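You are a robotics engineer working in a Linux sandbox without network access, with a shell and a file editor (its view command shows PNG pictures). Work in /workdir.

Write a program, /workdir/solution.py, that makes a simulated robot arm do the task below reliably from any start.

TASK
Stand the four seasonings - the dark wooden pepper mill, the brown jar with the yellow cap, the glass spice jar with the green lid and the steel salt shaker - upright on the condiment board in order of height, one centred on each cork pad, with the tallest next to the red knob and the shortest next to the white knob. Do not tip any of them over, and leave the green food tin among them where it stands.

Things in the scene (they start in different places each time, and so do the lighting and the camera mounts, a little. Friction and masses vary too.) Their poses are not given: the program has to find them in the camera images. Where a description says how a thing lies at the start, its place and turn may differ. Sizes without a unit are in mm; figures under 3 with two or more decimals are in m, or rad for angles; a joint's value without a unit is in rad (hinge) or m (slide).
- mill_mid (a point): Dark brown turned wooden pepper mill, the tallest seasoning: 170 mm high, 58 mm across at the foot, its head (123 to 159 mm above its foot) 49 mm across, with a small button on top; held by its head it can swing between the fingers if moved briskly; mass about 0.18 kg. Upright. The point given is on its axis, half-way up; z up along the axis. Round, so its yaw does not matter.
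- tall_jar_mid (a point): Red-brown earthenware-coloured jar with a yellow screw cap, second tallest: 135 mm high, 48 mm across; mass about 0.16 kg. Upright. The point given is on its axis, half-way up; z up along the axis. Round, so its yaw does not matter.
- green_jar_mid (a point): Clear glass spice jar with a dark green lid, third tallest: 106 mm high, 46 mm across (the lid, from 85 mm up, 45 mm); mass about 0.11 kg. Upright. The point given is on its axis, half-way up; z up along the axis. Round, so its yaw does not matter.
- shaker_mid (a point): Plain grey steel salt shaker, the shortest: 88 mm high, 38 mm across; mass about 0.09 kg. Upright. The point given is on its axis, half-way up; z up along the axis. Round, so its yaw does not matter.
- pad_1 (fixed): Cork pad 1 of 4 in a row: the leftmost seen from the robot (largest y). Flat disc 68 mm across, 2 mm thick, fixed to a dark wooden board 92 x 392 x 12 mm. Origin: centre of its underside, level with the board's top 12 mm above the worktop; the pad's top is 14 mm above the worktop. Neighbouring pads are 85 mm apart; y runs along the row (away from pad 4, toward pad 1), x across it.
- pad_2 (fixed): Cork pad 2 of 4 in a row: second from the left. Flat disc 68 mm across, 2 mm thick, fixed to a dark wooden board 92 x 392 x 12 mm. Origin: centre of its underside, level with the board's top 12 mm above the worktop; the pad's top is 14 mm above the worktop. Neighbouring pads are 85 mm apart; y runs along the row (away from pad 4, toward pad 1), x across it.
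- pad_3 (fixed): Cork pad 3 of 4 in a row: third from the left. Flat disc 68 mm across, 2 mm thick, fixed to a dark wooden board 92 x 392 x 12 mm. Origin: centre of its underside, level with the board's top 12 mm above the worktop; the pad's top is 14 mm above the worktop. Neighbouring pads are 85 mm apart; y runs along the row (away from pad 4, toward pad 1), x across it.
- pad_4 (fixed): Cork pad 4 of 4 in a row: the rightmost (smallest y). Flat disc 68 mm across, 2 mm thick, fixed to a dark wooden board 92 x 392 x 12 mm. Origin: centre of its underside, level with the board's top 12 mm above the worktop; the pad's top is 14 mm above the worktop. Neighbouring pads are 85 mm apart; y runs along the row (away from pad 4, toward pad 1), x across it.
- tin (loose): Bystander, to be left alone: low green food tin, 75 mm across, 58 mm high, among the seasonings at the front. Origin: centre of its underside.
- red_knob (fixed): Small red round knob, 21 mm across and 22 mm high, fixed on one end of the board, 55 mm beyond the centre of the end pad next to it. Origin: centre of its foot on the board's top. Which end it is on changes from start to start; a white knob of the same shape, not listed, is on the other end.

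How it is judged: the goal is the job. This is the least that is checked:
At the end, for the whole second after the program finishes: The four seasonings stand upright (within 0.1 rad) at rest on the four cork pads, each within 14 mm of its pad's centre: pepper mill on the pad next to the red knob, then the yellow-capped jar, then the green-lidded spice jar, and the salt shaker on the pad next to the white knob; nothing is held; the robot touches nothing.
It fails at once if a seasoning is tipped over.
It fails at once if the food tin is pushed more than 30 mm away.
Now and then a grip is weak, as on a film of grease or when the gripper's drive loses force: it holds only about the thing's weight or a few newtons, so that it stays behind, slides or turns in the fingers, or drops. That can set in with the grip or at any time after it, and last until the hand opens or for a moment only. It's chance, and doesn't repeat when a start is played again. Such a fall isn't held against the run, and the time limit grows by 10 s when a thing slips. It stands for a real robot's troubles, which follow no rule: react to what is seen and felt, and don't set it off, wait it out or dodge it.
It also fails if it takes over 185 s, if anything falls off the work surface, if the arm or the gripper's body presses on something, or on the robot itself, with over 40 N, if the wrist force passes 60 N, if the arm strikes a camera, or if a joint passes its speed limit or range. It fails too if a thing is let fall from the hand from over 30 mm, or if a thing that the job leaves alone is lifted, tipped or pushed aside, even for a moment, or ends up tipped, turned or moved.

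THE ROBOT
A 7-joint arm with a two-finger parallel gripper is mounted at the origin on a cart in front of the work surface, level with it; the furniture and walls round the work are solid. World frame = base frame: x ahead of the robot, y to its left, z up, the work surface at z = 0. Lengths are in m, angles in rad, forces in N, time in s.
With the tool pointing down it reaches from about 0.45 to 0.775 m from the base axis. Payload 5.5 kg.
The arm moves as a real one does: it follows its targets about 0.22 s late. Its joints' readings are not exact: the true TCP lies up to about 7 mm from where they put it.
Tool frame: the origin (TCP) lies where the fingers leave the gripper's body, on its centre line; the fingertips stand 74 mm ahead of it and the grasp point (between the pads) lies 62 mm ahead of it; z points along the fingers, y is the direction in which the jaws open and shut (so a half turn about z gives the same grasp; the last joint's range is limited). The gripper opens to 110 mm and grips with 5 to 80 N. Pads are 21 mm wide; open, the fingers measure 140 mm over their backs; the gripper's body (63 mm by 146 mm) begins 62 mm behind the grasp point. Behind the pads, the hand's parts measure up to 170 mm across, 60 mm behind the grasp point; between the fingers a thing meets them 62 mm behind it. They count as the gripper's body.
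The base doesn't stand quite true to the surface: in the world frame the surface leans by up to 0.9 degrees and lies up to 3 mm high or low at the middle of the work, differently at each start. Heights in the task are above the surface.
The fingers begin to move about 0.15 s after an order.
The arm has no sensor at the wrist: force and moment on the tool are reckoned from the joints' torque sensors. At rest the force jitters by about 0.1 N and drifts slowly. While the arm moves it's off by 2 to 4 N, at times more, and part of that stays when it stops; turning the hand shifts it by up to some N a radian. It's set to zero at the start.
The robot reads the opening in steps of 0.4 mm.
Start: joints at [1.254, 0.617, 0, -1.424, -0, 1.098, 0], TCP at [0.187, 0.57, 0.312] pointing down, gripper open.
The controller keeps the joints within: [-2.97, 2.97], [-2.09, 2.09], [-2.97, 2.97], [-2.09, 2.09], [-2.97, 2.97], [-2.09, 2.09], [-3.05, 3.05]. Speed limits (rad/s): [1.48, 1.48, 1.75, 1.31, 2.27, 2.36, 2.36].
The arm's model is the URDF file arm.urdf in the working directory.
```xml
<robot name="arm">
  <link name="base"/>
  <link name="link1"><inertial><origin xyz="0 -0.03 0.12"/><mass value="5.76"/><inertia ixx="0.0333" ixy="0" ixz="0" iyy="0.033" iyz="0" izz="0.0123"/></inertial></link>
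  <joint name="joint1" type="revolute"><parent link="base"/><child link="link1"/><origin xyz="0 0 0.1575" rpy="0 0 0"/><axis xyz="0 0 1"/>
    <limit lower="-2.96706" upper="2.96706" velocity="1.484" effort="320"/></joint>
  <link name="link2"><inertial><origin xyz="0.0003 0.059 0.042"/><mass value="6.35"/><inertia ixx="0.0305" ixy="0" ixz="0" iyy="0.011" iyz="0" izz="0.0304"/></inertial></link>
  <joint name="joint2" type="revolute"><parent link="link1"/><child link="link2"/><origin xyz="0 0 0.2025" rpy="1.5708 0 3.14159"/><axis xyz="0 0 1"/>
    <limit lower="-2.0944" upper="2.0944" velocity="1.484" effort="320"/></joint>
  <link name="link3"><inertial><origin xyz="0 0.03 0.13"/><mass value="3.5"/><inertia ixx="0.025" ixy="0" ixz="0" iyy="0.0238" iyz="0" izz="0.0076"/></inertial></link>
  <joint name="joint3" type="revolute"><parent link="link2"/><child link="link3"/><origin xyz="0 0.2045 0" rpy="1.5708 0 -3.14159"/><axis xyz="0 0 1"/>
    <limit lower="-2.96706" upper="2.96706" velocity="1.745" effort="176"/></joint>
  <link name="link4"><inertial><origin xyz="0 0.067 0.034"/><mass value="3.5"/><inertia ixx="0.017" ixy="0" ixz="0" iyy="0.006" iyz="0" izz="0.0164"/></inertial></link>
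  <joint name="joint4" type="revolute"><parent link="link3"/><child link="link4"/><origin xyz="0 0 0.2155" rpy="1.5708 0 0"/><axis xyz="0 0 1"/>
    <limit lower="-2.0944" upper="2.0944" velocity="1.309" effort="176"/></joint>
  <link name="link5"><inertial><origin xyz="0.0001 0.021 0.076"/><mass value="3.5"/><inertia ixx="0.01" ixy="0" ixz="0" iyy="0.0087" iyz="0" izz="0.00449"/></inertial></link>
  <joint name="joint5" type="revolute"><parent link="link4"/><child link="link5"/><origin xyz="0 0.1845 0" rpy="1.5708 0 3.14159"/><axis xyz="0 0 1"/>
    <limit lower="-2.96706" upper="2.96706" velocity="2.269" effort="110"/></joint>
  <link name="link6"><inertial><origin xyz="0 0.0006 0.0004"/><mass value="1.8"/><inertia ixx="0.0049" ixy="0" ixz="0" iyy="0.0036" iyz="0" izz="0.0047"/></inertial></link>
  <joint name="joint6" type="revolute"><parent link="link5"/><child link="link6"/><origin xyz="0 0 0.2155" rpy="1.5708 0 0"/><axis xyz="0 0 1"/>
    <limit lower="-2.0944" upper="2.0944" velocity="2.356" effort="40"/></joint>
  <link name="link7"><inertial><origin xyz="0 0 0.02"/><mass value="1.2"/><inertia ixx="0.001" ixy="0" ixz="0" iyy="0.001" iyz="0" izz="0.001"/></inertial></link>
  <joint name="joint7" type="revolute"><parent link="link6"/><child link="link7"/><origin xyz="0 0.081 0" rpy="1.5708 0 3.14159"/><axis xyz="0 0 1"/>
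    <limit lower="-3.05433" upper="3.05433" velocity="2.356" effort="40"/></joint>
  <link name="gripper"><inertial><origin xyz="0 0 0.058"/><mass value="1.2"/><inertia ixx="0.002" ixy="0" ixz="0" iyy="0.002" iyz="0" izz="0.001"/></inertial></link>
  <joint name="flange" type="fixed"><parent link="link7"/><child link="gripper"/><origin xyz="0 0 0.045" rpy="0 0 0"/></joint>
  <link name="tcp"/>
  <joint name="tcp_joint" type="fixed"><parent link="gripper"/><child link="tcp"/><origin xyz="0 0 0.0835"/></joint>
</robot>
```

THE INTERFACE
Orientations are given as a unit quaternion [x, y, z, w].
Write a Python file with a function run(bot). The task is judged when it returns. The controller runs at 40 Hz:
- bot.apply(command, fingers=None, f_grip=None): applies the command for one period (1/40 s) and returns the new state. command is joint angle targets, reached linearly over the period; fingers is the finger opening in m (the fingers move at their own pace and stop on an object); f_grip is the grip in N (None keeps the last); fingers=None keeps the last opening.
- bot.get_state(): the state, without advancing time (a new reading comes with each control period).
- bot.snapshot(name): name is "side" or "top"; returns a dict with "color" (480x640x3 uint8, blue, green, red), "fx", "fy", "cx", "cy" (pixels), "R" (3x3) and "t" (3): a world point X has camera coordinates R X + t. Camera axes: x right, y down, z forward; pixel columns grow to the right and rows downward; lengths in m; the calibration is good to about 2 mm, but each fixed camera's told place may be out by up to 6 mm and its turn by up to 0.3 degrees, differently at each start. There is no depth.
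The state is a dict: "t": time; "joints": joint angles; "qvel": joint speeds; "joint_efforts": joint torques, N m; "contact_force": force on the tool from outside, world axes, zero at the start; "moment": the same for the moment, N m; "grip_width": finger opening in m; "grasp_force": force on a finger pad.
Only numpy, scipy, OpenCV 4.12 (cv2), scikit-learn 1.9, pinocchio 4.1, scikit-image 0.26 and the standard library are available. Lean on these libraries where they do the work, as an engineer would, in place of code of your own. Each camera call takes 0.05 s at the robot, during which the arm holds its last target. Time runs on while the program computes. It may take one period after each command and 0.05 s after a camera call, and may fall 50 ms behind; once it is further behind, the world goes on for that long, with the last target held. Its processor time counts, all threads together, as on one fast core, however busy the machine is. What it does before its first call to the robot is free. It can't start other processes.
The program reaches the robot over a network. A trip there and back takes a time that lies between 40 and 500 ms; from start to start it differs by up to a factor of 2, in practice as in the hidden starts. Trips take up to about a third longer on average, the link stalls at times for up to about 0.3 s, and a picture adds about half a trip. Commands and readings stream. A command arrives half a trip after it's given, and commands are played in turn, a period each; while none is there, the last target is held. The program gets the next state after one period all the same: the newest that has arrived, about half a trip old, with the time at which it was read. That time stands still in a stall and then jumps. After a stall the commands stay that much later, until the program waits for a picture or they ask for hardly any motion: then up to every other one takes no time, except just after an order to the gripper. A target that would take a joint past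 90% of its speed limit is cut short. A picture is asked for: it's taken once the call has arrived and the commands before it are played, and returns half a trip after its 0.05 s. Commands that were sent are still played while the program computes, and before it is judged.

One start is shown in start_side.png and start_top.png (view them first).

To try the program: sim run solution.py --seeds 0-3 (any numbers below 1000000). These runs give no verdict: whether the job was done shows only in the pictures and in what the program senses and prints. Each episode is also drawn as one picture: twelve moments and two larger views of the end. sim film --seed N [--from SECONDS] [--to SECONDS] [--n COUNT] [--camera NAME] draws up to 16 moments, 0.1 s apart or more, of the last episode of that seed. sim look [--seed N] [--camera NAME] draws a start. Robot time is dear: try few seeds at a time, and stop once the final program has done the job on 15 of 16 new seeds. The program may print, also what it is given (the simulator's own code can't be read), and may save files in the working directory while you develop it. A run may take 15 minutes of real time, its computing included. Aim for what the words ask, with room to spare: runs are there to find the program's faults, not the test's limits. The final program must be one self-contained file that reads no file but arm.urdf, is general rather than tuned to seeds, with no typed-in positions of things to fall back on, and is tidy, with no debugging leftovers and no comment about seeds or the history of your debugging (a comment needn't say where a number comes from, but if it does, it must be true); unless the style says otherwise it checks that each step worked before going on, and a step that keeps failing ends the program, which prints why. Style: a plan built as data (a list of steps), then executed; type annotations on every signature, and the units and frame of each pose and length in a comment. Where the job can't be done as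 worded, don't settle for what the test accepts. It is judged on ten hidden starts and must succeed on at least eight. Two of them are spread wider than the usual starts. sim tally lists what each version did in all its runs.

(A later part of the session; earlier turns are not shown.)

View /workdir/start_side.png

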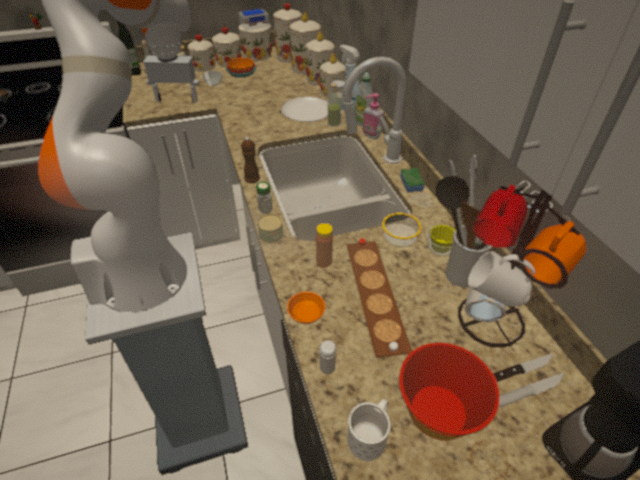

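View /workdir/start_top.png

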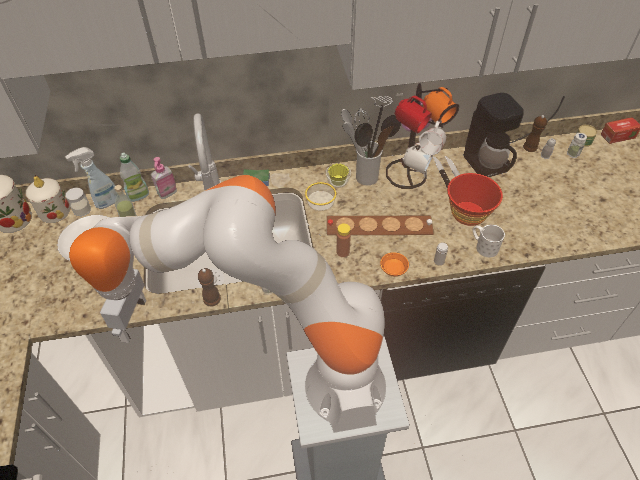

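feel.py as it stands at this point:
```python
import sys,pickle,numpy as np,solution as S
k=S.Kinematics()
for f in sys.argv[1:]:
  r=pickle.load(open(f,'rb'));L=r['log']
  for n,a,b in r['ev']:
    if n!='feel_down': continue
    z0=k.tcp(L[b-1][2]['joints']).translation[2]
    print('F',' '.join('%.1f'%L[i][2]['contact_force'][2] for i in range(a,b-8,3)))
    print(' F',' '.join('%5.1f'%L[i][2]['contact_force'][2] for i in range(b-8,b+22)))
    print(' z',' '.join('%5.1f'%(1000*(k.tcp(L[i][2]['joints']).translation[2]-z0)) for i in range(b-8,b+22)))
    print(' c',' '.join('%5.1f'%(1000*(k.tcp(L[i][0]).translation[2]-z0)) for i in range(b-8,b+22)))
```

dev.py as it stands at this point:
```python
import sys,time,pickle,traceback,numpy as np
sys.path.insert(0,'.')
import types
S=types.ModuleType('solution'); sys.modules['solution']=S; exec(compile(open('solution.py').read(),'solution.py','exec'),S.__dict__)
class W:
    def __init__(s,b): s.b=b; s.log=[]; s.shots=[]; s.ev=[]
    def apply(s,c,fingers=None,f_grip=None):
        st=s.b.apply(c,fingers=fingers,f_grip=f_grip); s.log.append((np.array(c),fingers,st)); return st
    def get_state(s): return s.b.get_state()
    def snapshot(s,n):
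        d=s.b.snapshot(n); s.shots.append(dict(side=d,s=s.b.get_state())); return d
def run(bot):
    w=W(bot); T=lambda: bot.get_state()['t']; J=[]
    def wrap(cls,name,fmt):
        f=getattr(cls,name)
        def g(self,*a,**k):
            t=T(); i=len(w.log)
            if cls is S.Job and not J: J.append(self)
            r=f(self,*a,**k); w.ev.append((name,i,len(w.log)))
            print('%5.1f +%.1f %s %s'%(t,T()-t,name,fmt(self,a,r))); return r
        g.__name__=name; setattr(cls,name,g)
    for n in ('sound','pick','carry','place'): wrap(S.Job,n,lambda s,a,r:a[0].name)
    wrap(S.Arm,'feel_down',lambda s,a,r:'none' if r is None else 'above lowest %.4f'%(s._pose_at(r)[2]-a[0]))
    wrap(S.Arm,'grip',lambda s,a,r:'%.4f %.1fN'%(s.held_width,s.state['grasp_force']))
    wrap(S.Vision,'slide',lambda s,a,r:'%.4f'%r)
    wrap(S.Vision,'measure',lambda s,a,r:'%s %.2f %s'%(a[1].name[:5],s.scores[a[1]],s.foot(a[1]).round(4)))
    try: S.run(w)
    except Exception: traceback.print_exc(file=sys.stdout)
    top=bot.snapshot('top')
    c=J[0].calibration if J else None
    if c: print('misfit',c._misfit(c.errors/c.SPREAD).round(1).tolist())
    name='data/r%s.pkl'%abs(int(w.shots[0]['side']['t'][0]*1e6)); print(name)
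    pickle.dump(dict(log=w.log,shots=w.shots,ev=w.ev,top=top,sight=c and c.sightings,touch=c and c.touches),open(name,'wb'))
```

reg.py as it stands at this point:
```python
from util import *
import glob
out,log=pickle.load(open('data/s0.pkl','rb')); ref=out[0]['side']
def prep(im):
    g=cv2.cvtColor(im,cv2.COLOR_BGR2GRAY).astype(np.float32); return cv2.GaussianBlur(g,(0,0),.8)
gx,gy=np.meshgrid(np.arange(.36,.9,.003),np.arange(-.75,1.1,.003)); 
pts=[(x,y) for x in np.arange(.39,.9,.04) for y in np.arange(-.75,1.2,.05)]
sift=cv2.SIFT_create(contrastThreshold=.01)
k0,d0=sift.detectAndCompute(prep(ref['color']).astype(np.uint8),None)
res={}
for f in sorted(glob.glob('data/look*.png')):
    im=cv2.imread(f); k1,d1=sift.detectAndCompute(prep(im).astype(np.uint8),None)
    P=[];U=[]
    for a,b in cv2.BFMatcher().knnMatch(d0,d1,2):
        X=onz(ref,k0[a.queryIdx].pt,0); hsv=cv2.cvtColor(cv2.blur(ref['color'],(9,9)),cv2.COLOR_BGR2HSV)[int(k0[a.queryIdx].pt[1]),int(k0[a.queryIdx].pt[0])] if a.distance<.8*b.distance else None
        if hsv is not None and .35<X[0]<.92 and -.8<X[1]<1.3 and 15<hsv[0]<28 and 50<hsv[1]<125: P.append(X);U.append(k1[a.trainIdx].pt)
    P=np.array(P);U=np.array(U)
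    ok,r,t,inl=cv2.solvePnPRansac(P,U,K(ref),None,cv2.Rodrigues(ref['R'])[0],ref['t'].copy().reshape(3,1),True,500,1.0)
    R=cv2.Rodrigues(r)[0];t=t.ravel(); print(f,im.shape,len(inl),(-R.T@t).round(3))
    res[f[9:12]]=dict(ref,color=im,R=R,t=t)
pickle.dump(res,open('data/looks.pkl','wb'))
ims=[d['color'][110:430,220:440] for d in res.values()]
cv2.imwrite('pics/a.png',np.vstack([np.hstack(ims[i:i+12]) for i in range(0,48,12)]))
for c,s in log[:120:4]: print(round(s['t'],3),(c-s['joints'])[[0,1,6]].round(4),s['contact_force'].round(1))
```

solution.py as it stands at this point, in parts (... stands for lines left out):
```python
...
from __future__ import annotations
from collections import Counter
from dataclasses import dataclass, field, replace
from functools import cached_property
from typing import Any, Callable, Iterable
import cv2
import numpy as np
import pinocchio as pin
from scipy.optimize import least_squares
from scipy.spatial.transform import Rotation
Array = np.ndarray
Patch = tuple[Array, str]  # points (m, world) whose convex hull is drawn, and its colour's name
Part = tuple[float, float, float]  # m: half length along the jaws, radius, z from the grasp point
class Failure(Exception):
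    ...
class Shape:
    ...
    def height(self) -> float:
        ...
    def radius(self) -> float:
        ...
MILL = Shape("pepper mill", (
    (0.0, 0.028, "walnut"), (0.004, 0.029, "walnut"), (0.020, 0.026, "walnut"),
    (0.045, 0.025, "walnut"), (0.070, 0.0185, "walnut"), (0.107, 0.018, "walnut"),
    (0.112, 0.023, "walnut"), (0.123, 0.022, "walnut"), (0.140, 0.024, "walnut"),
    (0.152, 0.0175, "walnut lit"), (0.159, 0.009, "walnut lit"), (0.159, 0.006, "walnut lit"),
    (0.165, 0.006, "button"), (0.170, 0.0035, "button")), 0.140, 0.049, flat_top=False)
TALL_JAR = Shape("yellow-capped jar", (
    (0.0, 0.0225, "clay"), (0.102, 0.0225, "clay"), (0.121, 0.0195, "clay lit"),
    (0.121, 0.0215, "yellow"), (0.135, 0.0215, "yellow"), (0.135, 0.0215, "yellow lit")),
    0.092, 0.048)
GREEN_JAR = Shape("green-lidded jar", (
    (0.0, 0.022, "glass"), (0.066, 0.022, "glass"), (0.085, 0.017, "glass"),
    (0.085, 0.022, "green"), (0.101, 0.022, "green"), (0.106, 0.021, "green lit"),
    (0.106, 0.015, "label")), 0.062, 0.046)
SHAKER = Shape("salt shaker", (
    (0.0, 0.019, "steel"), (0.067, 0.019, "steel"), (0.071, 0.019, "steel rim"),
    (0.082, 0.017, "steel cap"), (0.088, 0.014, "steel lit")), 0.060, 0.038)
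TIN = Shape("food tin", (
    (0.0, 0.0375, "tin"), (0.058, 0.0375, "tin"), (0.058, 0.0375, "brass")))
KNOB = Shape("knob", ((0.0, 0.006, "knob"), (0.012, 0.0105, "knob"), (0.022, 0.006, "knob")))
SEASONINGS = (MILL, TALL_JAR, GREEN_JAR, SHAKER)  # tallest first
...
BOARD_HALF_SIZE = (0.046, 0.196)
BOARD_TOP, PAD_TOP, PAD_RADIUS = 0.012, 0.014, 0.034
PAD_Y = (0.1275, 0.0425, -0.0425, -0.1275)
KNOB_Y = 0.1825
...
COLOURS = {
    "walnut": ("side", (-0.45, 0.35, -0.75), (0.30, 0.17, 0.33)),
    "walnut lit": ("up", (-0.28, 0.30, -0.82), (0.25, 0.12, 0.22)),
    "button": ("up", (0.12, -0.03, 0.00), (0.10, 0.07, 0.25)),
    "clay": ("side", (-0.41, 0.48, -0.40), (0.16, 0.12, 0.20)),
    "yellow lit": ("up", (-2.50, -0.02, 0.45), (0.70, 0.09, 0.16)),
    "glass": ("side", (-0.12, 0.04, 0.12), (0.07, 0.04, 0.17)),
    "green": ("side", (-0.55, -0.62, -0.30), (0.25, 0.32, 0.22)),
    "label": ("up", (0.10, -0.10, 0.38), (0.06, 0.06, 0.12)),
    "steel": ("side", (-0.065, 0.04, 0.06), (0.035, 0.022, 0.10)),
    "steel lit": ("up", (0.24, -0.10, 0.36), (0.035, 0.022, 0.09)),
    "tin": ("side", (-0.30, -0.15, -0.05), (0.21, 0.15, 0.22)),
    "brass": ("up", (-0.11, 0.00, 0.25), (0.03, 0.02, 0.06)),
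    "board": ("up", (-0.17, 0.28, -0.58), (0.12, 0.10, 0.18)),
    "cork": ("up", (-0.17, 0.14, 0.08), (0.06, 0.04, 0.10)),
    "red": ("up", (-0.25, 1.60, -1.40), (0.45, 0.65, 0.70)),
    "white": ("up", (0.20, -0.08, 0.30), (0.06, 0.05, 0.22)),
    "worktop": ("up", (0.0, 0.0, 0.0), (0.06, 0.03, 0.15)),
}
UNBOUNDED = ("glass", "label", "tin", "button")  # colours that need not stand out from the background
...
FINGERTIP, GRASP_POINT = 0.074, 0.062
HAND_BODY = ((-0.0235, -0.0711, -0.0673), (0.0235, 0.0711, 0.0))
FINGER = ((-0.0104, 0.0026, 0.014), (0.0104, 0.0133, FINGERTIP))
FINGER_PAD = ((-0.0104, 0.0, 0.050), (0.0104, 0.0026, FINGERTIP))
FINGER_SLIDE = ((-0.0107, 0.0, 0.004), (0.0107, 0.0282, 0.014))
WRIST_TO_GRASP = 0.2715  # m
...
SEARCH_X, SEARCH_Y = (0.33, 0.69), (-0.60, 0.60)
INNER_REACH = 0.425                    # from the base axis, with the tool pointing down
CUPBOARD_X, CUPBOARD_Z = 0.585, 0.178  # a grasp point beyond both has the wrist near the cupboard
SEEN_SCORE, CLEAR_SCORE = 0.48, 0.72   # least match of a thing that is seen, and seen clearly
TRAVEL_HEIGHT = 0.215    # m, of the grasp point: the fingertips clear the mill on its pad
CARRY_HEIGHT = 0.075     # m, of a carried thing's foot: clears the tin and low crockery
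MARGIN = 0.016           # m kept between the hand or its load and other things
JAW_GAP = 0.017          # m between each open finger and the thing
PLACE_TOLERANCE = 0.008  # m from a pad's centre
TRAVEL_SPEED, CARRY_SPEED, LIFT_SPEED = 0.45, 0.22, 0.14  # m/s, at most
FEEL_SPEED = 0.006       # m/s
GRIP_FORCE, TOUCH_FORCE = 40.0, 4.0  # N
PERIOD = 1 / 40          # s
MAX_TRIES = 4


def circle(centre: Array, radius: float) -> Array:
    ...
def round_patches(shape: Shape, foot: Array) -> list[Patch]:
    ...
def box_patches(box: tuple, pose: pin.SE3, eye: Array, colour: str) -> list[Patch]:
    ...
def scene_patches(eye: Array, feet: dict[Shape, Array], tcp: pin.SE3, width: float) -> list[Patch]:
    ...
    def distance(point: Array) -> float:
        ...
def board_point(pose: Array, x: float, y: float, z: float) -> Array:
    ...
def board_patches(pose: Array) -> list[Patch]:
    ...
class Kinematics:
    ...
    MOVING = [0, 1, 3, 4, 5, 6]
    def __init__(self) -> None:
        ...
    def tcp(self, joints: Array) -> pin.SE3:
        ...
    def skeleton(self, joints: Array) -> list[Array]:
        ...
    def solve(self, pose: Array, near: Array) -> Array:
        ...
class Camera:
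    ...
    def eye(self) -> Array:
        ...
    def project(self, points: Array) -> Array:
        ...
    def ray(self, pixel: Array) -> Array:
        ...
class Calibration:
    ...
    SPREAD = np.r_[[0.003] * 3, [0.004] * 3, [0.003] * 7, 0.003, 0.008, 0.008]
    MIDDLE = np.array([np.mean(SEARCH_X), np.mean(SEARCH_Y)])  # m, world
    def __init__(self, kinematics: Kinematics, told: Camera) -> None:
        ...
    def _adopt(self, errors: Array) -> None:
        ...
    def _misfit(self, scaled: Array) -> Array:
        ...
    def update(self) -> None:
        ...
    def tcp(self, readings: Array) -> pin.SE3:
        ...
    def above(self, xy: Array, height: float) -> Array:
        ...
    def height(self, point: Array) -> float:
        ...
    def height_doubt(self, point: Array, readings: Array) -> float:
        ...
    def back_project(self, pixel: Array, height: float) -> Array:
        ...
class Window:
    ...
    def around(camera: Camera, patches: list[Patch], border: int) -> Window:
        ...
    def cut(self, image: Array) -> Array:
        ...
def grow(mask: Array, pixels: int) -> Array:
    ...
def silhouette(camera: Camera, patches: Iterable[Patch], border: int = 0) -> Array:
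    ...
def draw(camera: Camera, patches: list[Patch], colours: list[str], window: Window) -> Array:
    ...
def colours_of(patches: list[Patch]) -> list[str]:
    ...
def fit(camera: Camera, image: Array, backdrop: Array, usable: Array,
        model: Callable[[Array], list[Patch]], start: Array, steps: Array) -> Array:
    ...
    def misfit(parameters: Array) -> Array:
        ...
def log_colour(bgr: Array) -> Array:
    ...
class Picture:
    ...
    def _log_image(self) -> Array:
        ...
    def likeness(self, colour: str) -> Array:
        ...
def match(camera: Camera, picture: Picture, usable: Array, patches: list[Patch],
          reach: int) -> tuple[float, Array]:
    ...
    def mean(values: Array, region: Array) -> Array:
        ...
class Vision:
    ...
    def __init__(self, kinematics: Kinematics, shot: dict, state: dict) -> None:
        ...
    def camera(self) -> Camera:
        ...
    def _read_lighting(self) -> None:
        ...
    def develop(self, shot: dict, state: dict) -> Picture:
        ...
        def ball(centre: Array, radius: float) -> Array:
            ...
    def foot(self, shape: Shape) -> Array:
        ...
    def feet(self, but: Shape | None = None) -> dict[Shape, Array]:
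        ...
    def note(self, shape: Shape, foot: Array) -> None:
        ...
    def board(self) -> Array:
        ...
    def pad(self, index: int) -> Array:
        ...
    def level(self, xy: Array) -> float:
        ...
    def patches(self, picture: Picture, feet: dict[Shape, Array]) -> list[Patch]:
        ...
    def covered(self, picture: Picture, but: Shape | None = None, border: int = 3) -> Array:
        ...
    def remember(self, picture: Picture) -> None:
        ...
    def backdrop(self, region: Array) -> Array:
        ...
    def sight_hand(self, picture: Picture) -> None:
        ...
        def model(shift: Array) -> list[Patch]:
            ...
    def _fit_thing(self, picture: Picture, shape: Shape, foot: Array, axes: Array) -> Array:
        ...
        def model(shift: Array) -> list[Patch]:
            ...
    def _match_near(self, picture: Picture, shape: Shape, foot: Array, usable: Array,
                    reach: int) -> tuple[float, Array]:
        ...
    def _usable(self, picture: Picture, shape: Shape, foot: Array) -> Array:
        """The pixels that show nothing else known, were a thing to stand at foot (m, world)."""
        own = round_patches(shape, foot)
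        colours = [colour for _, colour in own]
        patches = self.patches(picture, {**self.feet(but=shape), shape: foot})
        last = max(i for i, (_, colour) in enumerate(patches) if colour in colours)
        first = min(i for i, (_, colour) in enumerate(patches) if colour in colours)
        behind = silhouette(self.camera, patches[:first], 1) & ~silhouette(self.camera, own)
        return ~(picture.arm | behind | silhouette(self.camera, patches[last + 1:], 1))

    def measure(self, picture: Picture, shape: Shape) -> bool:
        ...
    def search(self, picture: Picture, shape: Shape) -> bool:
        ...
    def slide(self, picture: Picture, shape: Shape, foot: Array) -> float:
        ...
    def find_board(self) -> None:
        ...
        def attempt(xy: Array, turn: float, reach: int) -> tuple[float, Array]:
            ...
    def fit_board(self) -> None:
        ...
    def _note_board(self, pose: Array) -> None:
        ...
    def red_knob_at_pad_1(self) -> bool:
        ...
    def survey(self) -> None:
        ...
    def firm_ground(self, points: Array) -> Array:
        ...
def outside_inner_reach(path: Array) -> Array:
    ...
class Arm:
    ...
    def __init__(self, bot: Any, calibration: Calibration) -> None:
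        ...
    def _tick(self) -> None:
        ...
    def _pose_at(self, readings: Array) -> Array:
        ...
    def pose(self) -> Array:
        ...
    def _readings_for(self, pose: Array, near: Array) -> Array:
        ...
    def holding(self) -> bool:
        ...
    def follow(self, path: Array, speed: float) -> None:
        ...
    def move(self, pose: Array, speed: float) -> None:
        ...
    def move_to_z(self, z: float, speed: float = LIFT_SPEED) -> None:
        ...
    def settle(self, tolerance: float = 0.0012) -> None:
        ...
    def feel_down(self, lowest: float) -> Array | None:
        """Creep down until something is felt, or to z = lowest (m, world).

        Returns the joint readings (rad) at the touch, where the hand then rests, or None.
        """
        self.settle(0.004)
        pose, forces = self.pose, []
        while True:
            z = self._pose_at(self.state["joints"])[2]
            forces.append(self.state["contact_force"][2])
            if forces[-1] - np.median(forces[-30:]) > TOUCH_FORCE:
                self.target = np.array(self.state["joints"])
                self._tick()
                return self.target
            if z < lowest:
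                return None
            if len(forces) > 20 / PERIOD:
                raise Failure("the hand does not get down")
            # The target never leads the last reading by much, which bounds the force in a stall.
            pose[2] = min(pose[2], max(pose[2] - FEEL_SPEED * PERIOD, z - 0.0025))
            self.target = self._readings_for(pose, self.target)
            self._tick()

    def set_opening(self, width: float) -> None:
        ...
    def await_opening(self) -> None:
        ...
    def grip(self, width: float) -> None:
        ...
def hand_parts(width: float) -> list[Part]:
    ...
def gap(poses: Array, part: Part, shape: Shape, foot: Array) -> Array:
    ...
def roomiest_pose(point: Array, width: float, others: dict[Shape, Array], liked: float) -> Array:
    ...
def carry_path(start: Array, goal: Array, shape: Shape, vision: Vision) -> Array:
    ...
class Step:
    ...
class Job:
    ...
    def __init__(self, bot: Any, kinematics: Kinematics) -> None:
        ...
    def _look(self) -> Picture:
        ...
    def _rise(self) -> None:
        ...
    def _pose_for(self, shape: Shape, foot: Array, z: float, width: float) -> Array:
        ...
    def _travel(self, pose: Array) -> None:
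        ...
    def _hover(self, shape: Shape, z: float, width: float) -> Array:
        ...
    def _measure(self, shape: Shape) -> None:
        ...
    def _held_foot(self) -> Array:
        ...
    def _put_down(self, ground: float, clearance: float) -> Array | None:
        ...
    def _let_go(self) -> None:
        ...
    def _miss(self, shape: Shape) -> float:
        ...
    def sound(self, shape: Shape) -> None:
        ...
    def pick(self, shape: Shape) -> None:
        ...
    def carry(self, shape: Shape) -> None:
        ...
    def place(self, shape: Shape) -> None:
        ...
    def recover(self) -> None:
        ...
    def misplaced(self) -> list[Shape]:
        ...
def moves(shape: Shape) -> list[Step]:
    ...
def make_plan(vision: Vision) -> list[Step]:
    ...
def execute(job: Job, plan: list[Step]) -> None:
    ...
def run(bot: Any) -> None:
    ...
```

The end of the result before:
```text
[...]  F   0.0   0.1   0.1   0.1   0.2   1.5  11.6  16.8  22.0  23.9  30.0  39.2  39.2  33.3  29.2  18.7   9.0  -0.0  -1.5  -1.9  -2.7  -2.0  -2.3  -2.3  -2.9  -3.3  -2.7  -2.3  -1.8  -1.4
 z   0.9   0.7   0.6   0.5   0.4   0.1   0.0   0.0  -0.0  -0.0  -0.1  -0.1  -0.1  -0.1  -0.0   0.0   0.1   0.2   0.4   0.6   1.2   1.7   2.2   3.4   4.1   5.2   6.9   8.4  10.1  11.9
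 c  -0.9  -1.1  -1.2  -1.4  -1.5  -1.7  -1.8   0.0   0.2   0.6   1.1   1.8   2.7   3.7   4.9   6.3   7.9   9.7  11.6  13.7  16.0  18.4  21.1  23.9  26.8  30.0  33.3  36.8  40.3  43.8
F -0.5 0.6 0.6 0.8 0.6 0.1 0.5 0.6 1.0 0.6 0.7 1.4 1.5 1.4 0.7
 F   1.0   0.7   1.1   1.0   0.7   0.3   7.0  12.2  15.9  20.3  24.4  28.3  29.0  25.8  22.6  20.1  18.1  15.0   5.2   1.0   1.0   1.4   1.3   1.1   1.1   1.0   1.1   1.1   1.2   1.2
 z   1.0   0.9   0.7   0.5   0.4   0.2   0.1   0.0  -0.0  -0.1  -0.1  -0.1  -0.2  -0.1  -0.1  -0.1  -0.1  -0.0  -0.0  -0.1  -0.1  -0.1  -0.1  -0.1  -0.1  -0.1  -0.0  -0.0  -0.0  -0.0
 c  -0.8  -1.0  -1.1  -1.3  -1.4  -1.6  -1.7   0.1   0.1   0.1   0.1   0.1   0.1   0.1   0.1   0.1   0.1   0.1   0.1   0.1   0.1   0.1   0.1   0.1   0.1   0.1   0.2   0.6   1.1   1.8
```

```bash
cd /workdir; python - <<'E'
s=open('solution.py').read()
s=s.replace("FEEL_SPEED = 0.006       # m/s","FEEL_SPEED = 0.003       # m/s\nFEEL_LEAD = 0.0009       # m that the target may lead the last reading, which bounds the force")
s=s.replace('''            # The target never leads the last reading by much, which bounds the force in a stall.
''','').replace("z - 0.0025))","z - FEEL_LEAD))").replace("self.settle(0.004)","self.settle(0.002)").replace("forces[-30:]","forces[-40:]")
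s=s.replace('''        behind = silhouette(self.camera, patches[:first], 1) & ~silhouette(self.camera, own)
''','''        behind = silhouette(self.camera, board_patches(self.board()) + patches[:first], 1)
        behind &= ~silhouette(self.camera, own)
''')
open('solution.py','w').write(s)
d=open('dev.py').read()
d=d.replace("    try: S.run(w)","    top0=bot.snapshot('top')\n    try: S.run(w)").replace("top=top,","top=top,top0=top0,")
open('dev.py','w').write(d)
E
cat > truth.py <<'E'
import sys,pickle,numpy as np,cv2,solution as S
ims=[]
for f in sys.argv[1:]:
    r=pickle.load(open(f,'rb')); d=r['top']
    if 'top0' not in r or d['color'][200:260,340:460].std((0,1)).mean()<10: print(f,'top blocked'); continue
    cam=S.Camera(np.array([d['fx'],d['fy']]),np.array([d['cx'],d['cy']]),d['R'],d['t'])
    v=S.Vision(S.Kinematics(),r['shots'][0]['side'],r['shots'][0]['s']); v.survey(); b=v.board(); red=v.red_knob_at_pad_1()
    I0=np.float32(r['top0']['color']); I=np.float32(d['color'])
    occ=S.silhouette(cam,[p for s,ft in v.feet().items() for p in S.round_patches(s,ft)],6)
    for _ in range(3):
        o=S.silhouette(cam,S.board_patches(b),5); bg=np.broadcast_to(np.median(I0[S.grow(o,4)&~o],0),I.shape)
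        b=S.fit(cam,I0,bg,o&~occ,lambda p:S.board_patches(np.r_[p[:2],0,p[2]]),b[[0,1,3]],np.array([.002,.002,.01])); b=np.r_[b[:2],0,b[2]]
    B=I0.copy(); B[occ]=I[occ]; out=[]
    pads=[S.board_point(b,0,y,.014) for y in (S.PAD_Y if red else S.PAD_Y[::-1])]
    B=cv2.inpaint(np.uint8(I0),np.uint8(occ),3,cv2.INPAINT_TELEA).astype(np.float32)
    for sh,p in zip(S.SEASONINGS,pads):
        reg=S.silhouette(cam,S.round_patches(sh,p),4)
        e=S.fit(cam,I,B,reg,lambda x:S.round_patches(sh,p+np.r_[x,0]),np.zeros(2),np.full(2,.0015)); out.append((e*1000).round(1).tolist())
    print(f,out,'max %.1f'%np.linalg.norm(out,axis=1).max())
    u=cam.project(b[:3]).astype(int); ims.append(cv2.resize(d['color'][u[1]-50:u[1]+25,u[0]-75:u[0]+75],None,fx=3,fy=3,interpolation=cv2.INTER_CUBIC))
while len(ims)%4: ims.append(ims[0]*0)
cv2.imwrite('pics/a.png',np.vstack([np.hstack(ims[i:i+4]) for i in range(0,len(ims),4)]))
E
time sim run dev.py --seeds 1-4 > log1.txt; grep -v "measure\|+.* \(pick\|carry\|place\|sound\)" log1.txt; python truth.py $(grep -o 'data/r.*pkl' log1.txt)
```

```text
seed 1: ran (101.37 s, 5.58 s of it while the program computed)
  peaks (forces smoothed over 0.04 s; joint_speed as a share of its limit): {'wrist_N': 17.77, 'joint_speed': 0.6}
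  printed:
      7.2 +5.3 feel_down above lowest 0.0218
     16.9 +3.8 feel_down above lowest 0.0124
     25.2 +2.8 feel_down above lowest 0.0090
     31.9 +1.2 grip 0.0372 40.0N
     34.3 +0.1 slide 0.0021
     38.0 +0.1 slide 0.0042
     38.9 +4.5 feel_down above lowest 0.0110
    salt shaker: 3.9 mm from its pad's centre
     49.6 +1.2 grip 0.0472 40.0N
     52.1 +0.1 slide -0.0012
     55.2 +0.1 slide -0.0019
     56.2 +2.9 feel_down above lowest 0.0110
    yellow-capped jar: 2.0 mm from its pad's centre
     65.5 +1.2 grip 0.0472 40.0N
     68.0 +0.1 slide -0.0009
     72.6 +0.1 slide -0.0033
     73.5 +2.5 feel_down above lowest 0.0112
    pepper mill: 2.2 mm from its pad's centre
     83.1 +1.3 grip 0.0450 40.0N
     85.6 +0.1 slide 0.0014
     90.3 +0.1 slide -0.0032
     91.2 +2.5 feel_down above lowest 0.0110
    green-lidded jar: 2.4 mm from its pad's centre
    Done: the four seasonings are seen standing on their pads.
    misfit [-0.4, 0.1, 0.7, -0.4, 0.1, 0.2, -0.3, 1.6, -0.0, -0.5, 0.0, -0.1, 0.0, 0.3, -1.5, -0.3, 0.1, -0.1, 0.2, 0.6, -0.1, 0.2, -0.0, 0.3, 0.5, -0.5, -0.2, 0.5, -0.5, -0.6, -0.2, 0.5, -0.0, -1.0, -0.1, -0.5, 0.3, 0.4, 0.4, -0.2, 1.0, 0.4, -0.4, -1.1]
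    data/r480450.pkl
seed 2: ran (113.42 s, 5.6 s of it while the program computed)
  peaks (forces smoothed over 0.04 s; joint_speed as a share of its limit): {'wrist_N': 13.34, 'joint_speed': 0.6}
  printed:
      7.5 +4.2 feel_down above lowest 0.0254
     15.3 +2.8 feel_down above lowest 0.0055
     23.4 +6.3 feel_down above lowest 0.0137
     34.1 +1.3 grip 0.0372 40.0N
     36.6 +0.1 slide 0.0002
     39.4 +0.1 slide 0.0223
     40.1 +2.8 feel_down above lowest 0.0345
    salt shaker: 2.3 mm from its pad's centre
    at 52 s, pick pepper mill: the grip is weak (21 N)
     55.9 +1.4 grip 0.0472 40.0N
     58.6 +0.1 slide 0.0002
     61.6 +0.1 slide 0.0000
     62.2 +2.9 feel_down above lowest 0.0133
    pepper mill: 1.8 mm from its pad's centre
     71.3 +1.2 grip 0.0476 40.0N
     73.7 +0.1 slide 0.0006
     78.6 +0.1 slide -0.0006
     79.5 +2.4 feel_down above lowest 0.0115
    yellow-capped jar: 4.1 mm from its pad's centre
     89.3 +1.2 grip 0.0439 39.9N
     91.7 +0.1 slide 0.0004
     97.3 +0.1 slide -0.0025
     98.3 +6.4 feel_down none
    green-lidded jar: 3.2 mm from its pad's centre
    Done: the four seasonings are seen standing on their pads.
    misfit [0.7, 0.2, 0.1, -0.0, -0.8, -0.5, -0.0, 1.6, 0.7, 0.1, 0.2, -0.1, -0.0, 0.6, 0.4, 1.1, -0.1, -0.5, 0.2, -0.1, -0.9, -0.3, -0.4, -0.5, 0.8, -0.4, -0.1, 1.2, 0.5, 0.8, -0.5, 0.6, -0.1, 0.1, 0.2, -0.2, -0.2, -0.5, 0.6, 0.0, -0.1, 0.2, -0.1, 0.7, -0.5]
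    data/r485775.pkl
seed 3: ran (112.65 s, 5.76 s of it while the program computed)
  peaks (forces smoothed over 0.04 s; joint_speed as a share of its limit): {'wrist_N': 15.45, 'joint_speed': 0.6}
  printed:
      6.9 +6.1 feel_down above lowest 0.0158
     16.8 +2.3 feel_down above lowest 0.0058
     24.0 +6.6 feel_down above lowest 0.0117
    at 37 s, pick yellow-capped jar: the grip is weak (3 N)
     41.5 +1.2 grip 0.0476 28.0N
     43.8 +0.1 slide 0.0007
     47.1 +0.1 slide 0.0043
     48.0 +6.9 feel_down above lowest 0.0071
    yellow-capped jar: 4.1 mm from its pad's centre
     60.8 +1.4 grip 0.0472 40.0N
     63.5 +0.1 slide 0.0021
     66.6 +0.1 slide 0.0012
     67.1 +2.8 feel_down above lowest 0.0157
    pepper mill: 1.6 mm from its pad's centre
     76.2 +1.2 grip 0.0376 40.0N
     78.5 +0.1 slide -0.0002
     83.3 +0.1 slide -0.0027
     84.2 +2.4 feel_down above lowest 0.0125
    salt shaker: 4.1 mm from its pad's centre
     94.5 +1.2 grip 0.0454 40.0N
     96.8 +0.1 slide -0.0046
    101.7 +0.1 slide -0.0031
    102.7 +2.1 feel_down above lowest 0.0120
    green-lidded jar: 3.6 mm from its pad's centre
    Done: the four seasonings are seen standing on their pads.
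    misfit [-0.9, 0.5, 0.5, -0.6, -1.1, 0.3, -0.2, 1.2, 0.1, -1.0, 0.1, 0.4, -0.0, -0.1, 1.8, 0.4, 0.0, -0.1, 0.1, 0.3, -0.1, 0.5, 0.1, -0.0, 0.2, -0.1, -0.4, -0.3, -0.3, 1.1, 0.5, -0.2, 0.1, -0.3, -0.1, -0.4, -0.2, -0.6, 0.2, 0.0, -0.7, 0.7, -0.7, 0.2, 0.4, 0.0]
    data/r487898.pkl
seed 4: ran (97.22 s, 5.78 s of it while the program computed)
  peaks (forces smoothed over 0.04 s; joint_speed as a share of its limit): {'wrist_N': 23.19, 'joint_speed': 0.6}
  printed:
      7.3 +4.0 feel_down above lowest 0.0220
     14.9 +2.3 feel_down above lowest 0.0074
     21.3 +2.7 feel_down above lowest 0.0089
     29.3 +1.2 grip 0.0472 40.0N
     31.7 +0.1 slide 0.0002
     34.6 +0.1 slide 0.0026
     35.0 +4.7 feel_down above lowest 0.0114
    pepper mill: 3.1 mm from its pad's centre
     46.3 +1.3 grip 0.0372 40.0N
     48.9 +0.1 slide 0.0003
     51.8 +0.1 slide 0.0011
     52.8 +2.8 feel_down above lowest 0.0122
    salt shaker: 2.0 mm from its pad's centre
     62.2 +1.2 grip 0.0476 40.0N
     64.5 +0.1 slide -0.0005
     68.8 +0.2 slide -0.0032
     69.9 +2.2 feel_down above lowest 0.0121
    yellow-capped jar: 4.7 mm from its pad's centre
     79.5 +1.2 grip 0.0439 39.9N
     81.9 +0.1 slide 0.0007
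     86.4 +0.1 slide -0.0023
     87.3 +2.2 feel_down above lowest 0.0118
    green-lidded jar: 2.9 mm from its pad's centre
    Done: the four seasonings are seen standing on their pads.
    misfit [0.1, -0.8, 0.7, 0.1, 1.1, 0.0, -0.1, 1.4, 0.1, -0.5, 0.0, -0.1, -0.0, 1.5, -0.7, -0.3, -0.5, 0.1, -0.2, 0.5, 0.2, 0.4, -0.8, -0.1, -0.1, -0.2, 0.1, 0.5, 1.2, 0.1, 0.3, 0.1, -0.2, -0.3, -0.2, -0.4, 0.3, -0.6, -0.4, 0.1, 0.8, -0.3, 0.2, 0.2, -0.3]
    data/r495568.pkl
seed 1 drawn, picture: /workdir/pics/film_14_1.png
seed 2 drawn, picture: /workdir/pics/film_14_2.png
seed 3 drawn, picture: /workdir/pics/film_14_3.png
seed 4 drawn, picture: /workdir/pics/film_14_4.png
4 run
data/r480450.pkl [[0.3, -0.8], [-0.6, 0.5], [-1.4, 0.5], [-0.7, -7.3]] max 7.3
data/r485775.pkl top blocked
data/r487898.pkl [[2.2, -0.7], [-2.4, 3.7], [-1.4, 3.4], [-0.2, 2.3]] max 4.4
data/r495568.pkl [[-2.8, -3.9], [-1.9, 4.8], [-3.0, 2.4], [-3.3, -1.1]] max 5.2

real	1m37.574s
user	0m0.033s
sys	0m0.004s
```

```bash
cd /workdir; cat > grips.py <<'E'
import sys,pickle,numpy as np,solution as S
k=S.Kinematics()
for f in sys.argv[1:]:
  r=pickle.load(open(f,'rb'));L=r['log'];print(f)
  on=np.array([l[1]==0.0 for l in L]); e=np.flatnonzero(np.diff(np.r_[0,on,0].astype(int)))
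  for a,b in zip(e[::2],e[1::2]):
    g=np.array([l[2]['grasp_force'] for l in L[a:b]]); w=np.array([l[2]['grip_width'] for l in L[a:b]])
    odd=g[25:].min()<36 or np.ptp(w[25:])>.001 if b-a>26 else True
    print(' grip t=%.1f..%.1f'%(L[a][2]['t'],L[b-1][2]['t']),'ODD' if odd else '')
    if odd:
      I=range(a,b,max(4,(b-a)//50))
      for n,fn in (('g',lambda s:s['grasp_force']),('w',lambda s:s['grip_width']*1e3),('z',lambda s:k.tcp(s['joints']).translation[2]*1e3),('y',lambda s:k.tcp(s['joints']).translation[1]*1e3)): print('   ',n,' '.join('%4.0f'%fn(L[i][2]) for i in I))
E
python grips.py data/r485775.pkl data/r487898.pkl data/r480450.pkl data/r495568.pkl; python feel.py data/r485775.pkl | tail -4; sim tally | tail -3
```

View /workdir/pics/a.png

```text
data/r485775.pkl
 grip t=35.0..43.0 ODD
    g    0    0   40   40   40   40   40   40   40   40   40   40   40   40   40   40   40    9   41   41   41   41   41   41   41   41   41   41   41   41   41   41   41   41   41   41   41   41   41   41   41   41   41   41   41   41   41   41   41   41   42
    w   47   41   37   37   37   37   37   37   37   37   37   37   37   37   37   37   37   38   36   36   36   36   36   36   36   36   36   36   36   36   36   36   36   36   36   36   36   36   36   36   36   36   36   36   36   36   36   36   36   36   36
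    z  122  122  122  122  122  123  127  136  145  150  151  152  153  158  169  182  188  195  196  197  197  197  197  197  197  197  197  197  197  196  190  180  171  167  165  165  164  164  163  163  162  162  162  161  161  160  160  159  159  158  158
    y -404 -404 -404 -404 -404 -404 -404 -404 -404 -404 -404 -404 -404 -404 -404 -404 -404 -404 -405 -407 -412 -420 -430 -437 -443 -445 -446 -446 -446 -446 -446 -446 -446 -446 -446 -446 -446 -446 -446 -446 -446 -446 -446 -446 -446 -446 -446 -446 -446 -446 -446
 grip t=50.3..52.3 ODD
    g    0    0   40   29   21   21   21   21   21   21   21   21   21   21   21   21   21   21   21   21
    w   55   50   47   48   48   48   48   48   48   48   48   48   48   48   48   48   48   48   48   48
    z  204  204  204  204  204  204  204  204  204  204  204  204  204  204  204  204  204  204  204  204
    y  -92  -92  -92  -92  -92  -92  -92  -92  -92  -92  -92  -92  -92  -92  -92  -92  -92  -92  -92  -92
 grip t=56.7..65.1 
 grip t=72.2..82.0 
 grip t=90.2..104.7 ODD
    g    0   40   15   15   15   15   15   15   15   15   15   15   15   15   15   15   15   15   15   15   15   15   15   15   15   15   15   15   15   15   15   15   15   15   15   15   15   15   15   15   15   15   15   15   15   15   15   15   15   15   15   15
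    w   52   44   44   44   44   44   44   44   44   44   44   44   44   44   44   44   44   44   44   44   44   44   44   44   44   44   44   44   44   44   44   44   44   44   44   44   44   44   44   44   44   44   44   44   44   44   44   44   44   44   44   44
    z  131  131  132  139  156  161  162  175  196  202  203  203  203  203  203  203  203  203  203  203  203  203  203  204  204  204  201  184  157  146  144  143  142  141  141  140  139  138  137  137  136  135  134  134  133  132  131  131  130  129  128  128
    y  389  389  389  389  389  389  389  388  389  383  352  296  238  177  118   61   10  -34  -92 -151 -209 -270 -328 -365 -368 -368 -368 -368 -368 -368 -368 -368 -368 -368 -368 -368 -368 -368 -368 -368 -368 -368 -368 -368 -368 -368 -368 -368 -368 -368 -368 -368
data/r487898.pkl
 grip t=35.0..36.9 ODD
    g    0    0   40   22    3    3    3    3    3    3    3    3    3    3    3    3    3    3    3    3
    w   54   49   48   48   48   48   48   48   48   48   48   48   48   48   48   48   48   48   48   48
    z  154  154  154  154  154  154  154  154  154  154  154  154  154  154  154  154  154  154  154  154
    y -360 -360 -360 -360 -360 -360 -360 -360 -360 -360 -360 -360 -360 -360 -360 -360 -360 -360 -360 -360
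 grip t=42.4..54.9 ODD
    g    0   40   20   20   20   20   20   20   20   20   20   20   20   20   20   20   20   20   20   20   20   20   20   20   20   20   20   20   20   20   20   20   20   20   20   20   20   20   20   20   20   20   20   20   20   20   20   20   20   20   20   20   20   20
    w   54   48   48   48   48   48   48   48   48   48   48   48   48   48   48   48   48   48   48   48   48   48   48   48   48   48   48   48   48   48   48   48   48   48   48   48   48   48   48   48   47   47   47   47   47   47   47   47   47   47   47   47   47   47
    z  154  154  154  158  171  181  184  184  193  211  225  228  229  229  229  229  229  229  229  229  229  224  208  190  183  181  181  180  179  179  178  177  177  176  175  175  174  173  173  172  171  171  170  170  169  168  168  167  166  166  165  165  164  163
    y -360 -360 -360 -360 -360 -360 -360 -360 -360 -360 -360 -355 -336 -307 -273 -238 -205 -180 -168 -165 -165 -165 -165 -165 -165 -165 -165 -165 -165 -165 -165 -165 -165 -165 -165 -165 -165 -165 -165 -165 -165 -165 -165 -165 -165 -165 -165 -165 -165 -165 -165 -165 -165 -165
 grip t=61.6..69.9 
 grip t=77.0..86.7 
 grip t=95.3..104.8 
data/r480450.pkl
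 grip t=32.8..43.4 
 grip t=50.5..59.1 
 grip t=66.4..76.0 
 grip t=84.0..93.8 
data/r495568.pkl
 grip t=30.2..39.7 
 grip t=47.1..55.6 
 grip t=63.0..72.1 
 grip t=80.4..89.6 
F -0.7 -0.5 -1.1 -0.4 -0.6 -0.0 0.0 0.3 0.7 1.0 0.6 0.8 0.8 1.2 1.2 1.2 1.2 0.8 0.7 0.7 0.5 0.4 0.5 0.4 0.6 0.2 0.0 0.2 0.1 0.2 2.7 2.4 2.2 2.5 2.6 2.6 2.3 2.2 2.6 2.4 2.0 2.2 1.9 1.8 2.2 2.5 3.1 3.5 2.8 2.6 2.2 2.7 2.6 2.5 2.1 2.2 2.5 3.0 3.1 3.1 2.7 2.7 2.3 2.2 2.7 2.4 2.2 1.8 2.1 1.9 2.2 2.1 2.4 2.0 2.1 2.1 2.0 2.2 3.0 2.7 2.5 2.4 2.1
 F   2.4   2.4   2.2   2.2   2.3   2.0   2.2   1.9   1.9   1.6   1.7   1.7   1.7   1.7   1.7   1.7   7.8   1.5   0.5   0.5   1.0   1.1   0.9   1.1   1.0   0.9   0.9   1.0   0.9   1.1
 z   0.5   0.4   0.4   0.3   0.2   0.1   0.1   0.0  -0.0  -0.1  -0.2  -0.2  -0.2  -0.2  -0.2  -0.2  -0.4  -0.4  -0.5  -0.6  -0.7  -0.7  -0.7  -0.7  -0.7  -0.8  -0.8  -0.8  -0.8  -0.8
 c  -0.3  -0.4  -0.5  -0.5  -0.6  -0.7  -0.7  -0.8  -0.8  -0.8  -0.8  -0.8  -0.8  -0.8  -0.8  -0.8  -0.8  -0.8  -0.8  -0.8  -0.8  -0.8  -0.8  -0.8  -0.8  -0.6  -0.3   0.3   1.0   1.8
version 4, dev.py: 1 runs, on seeds 0; peak wrist force 39 N, highest fall 0 mm, largest shift of a thing to be left alone 0 mm
version 5, dev.py: 4 runs, on seeds 1-4; peak wrist force 23 N, highest fall 0 mm, largest shift of a thing to be left alone 0 mm
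The program as it stands hasn't run.
```

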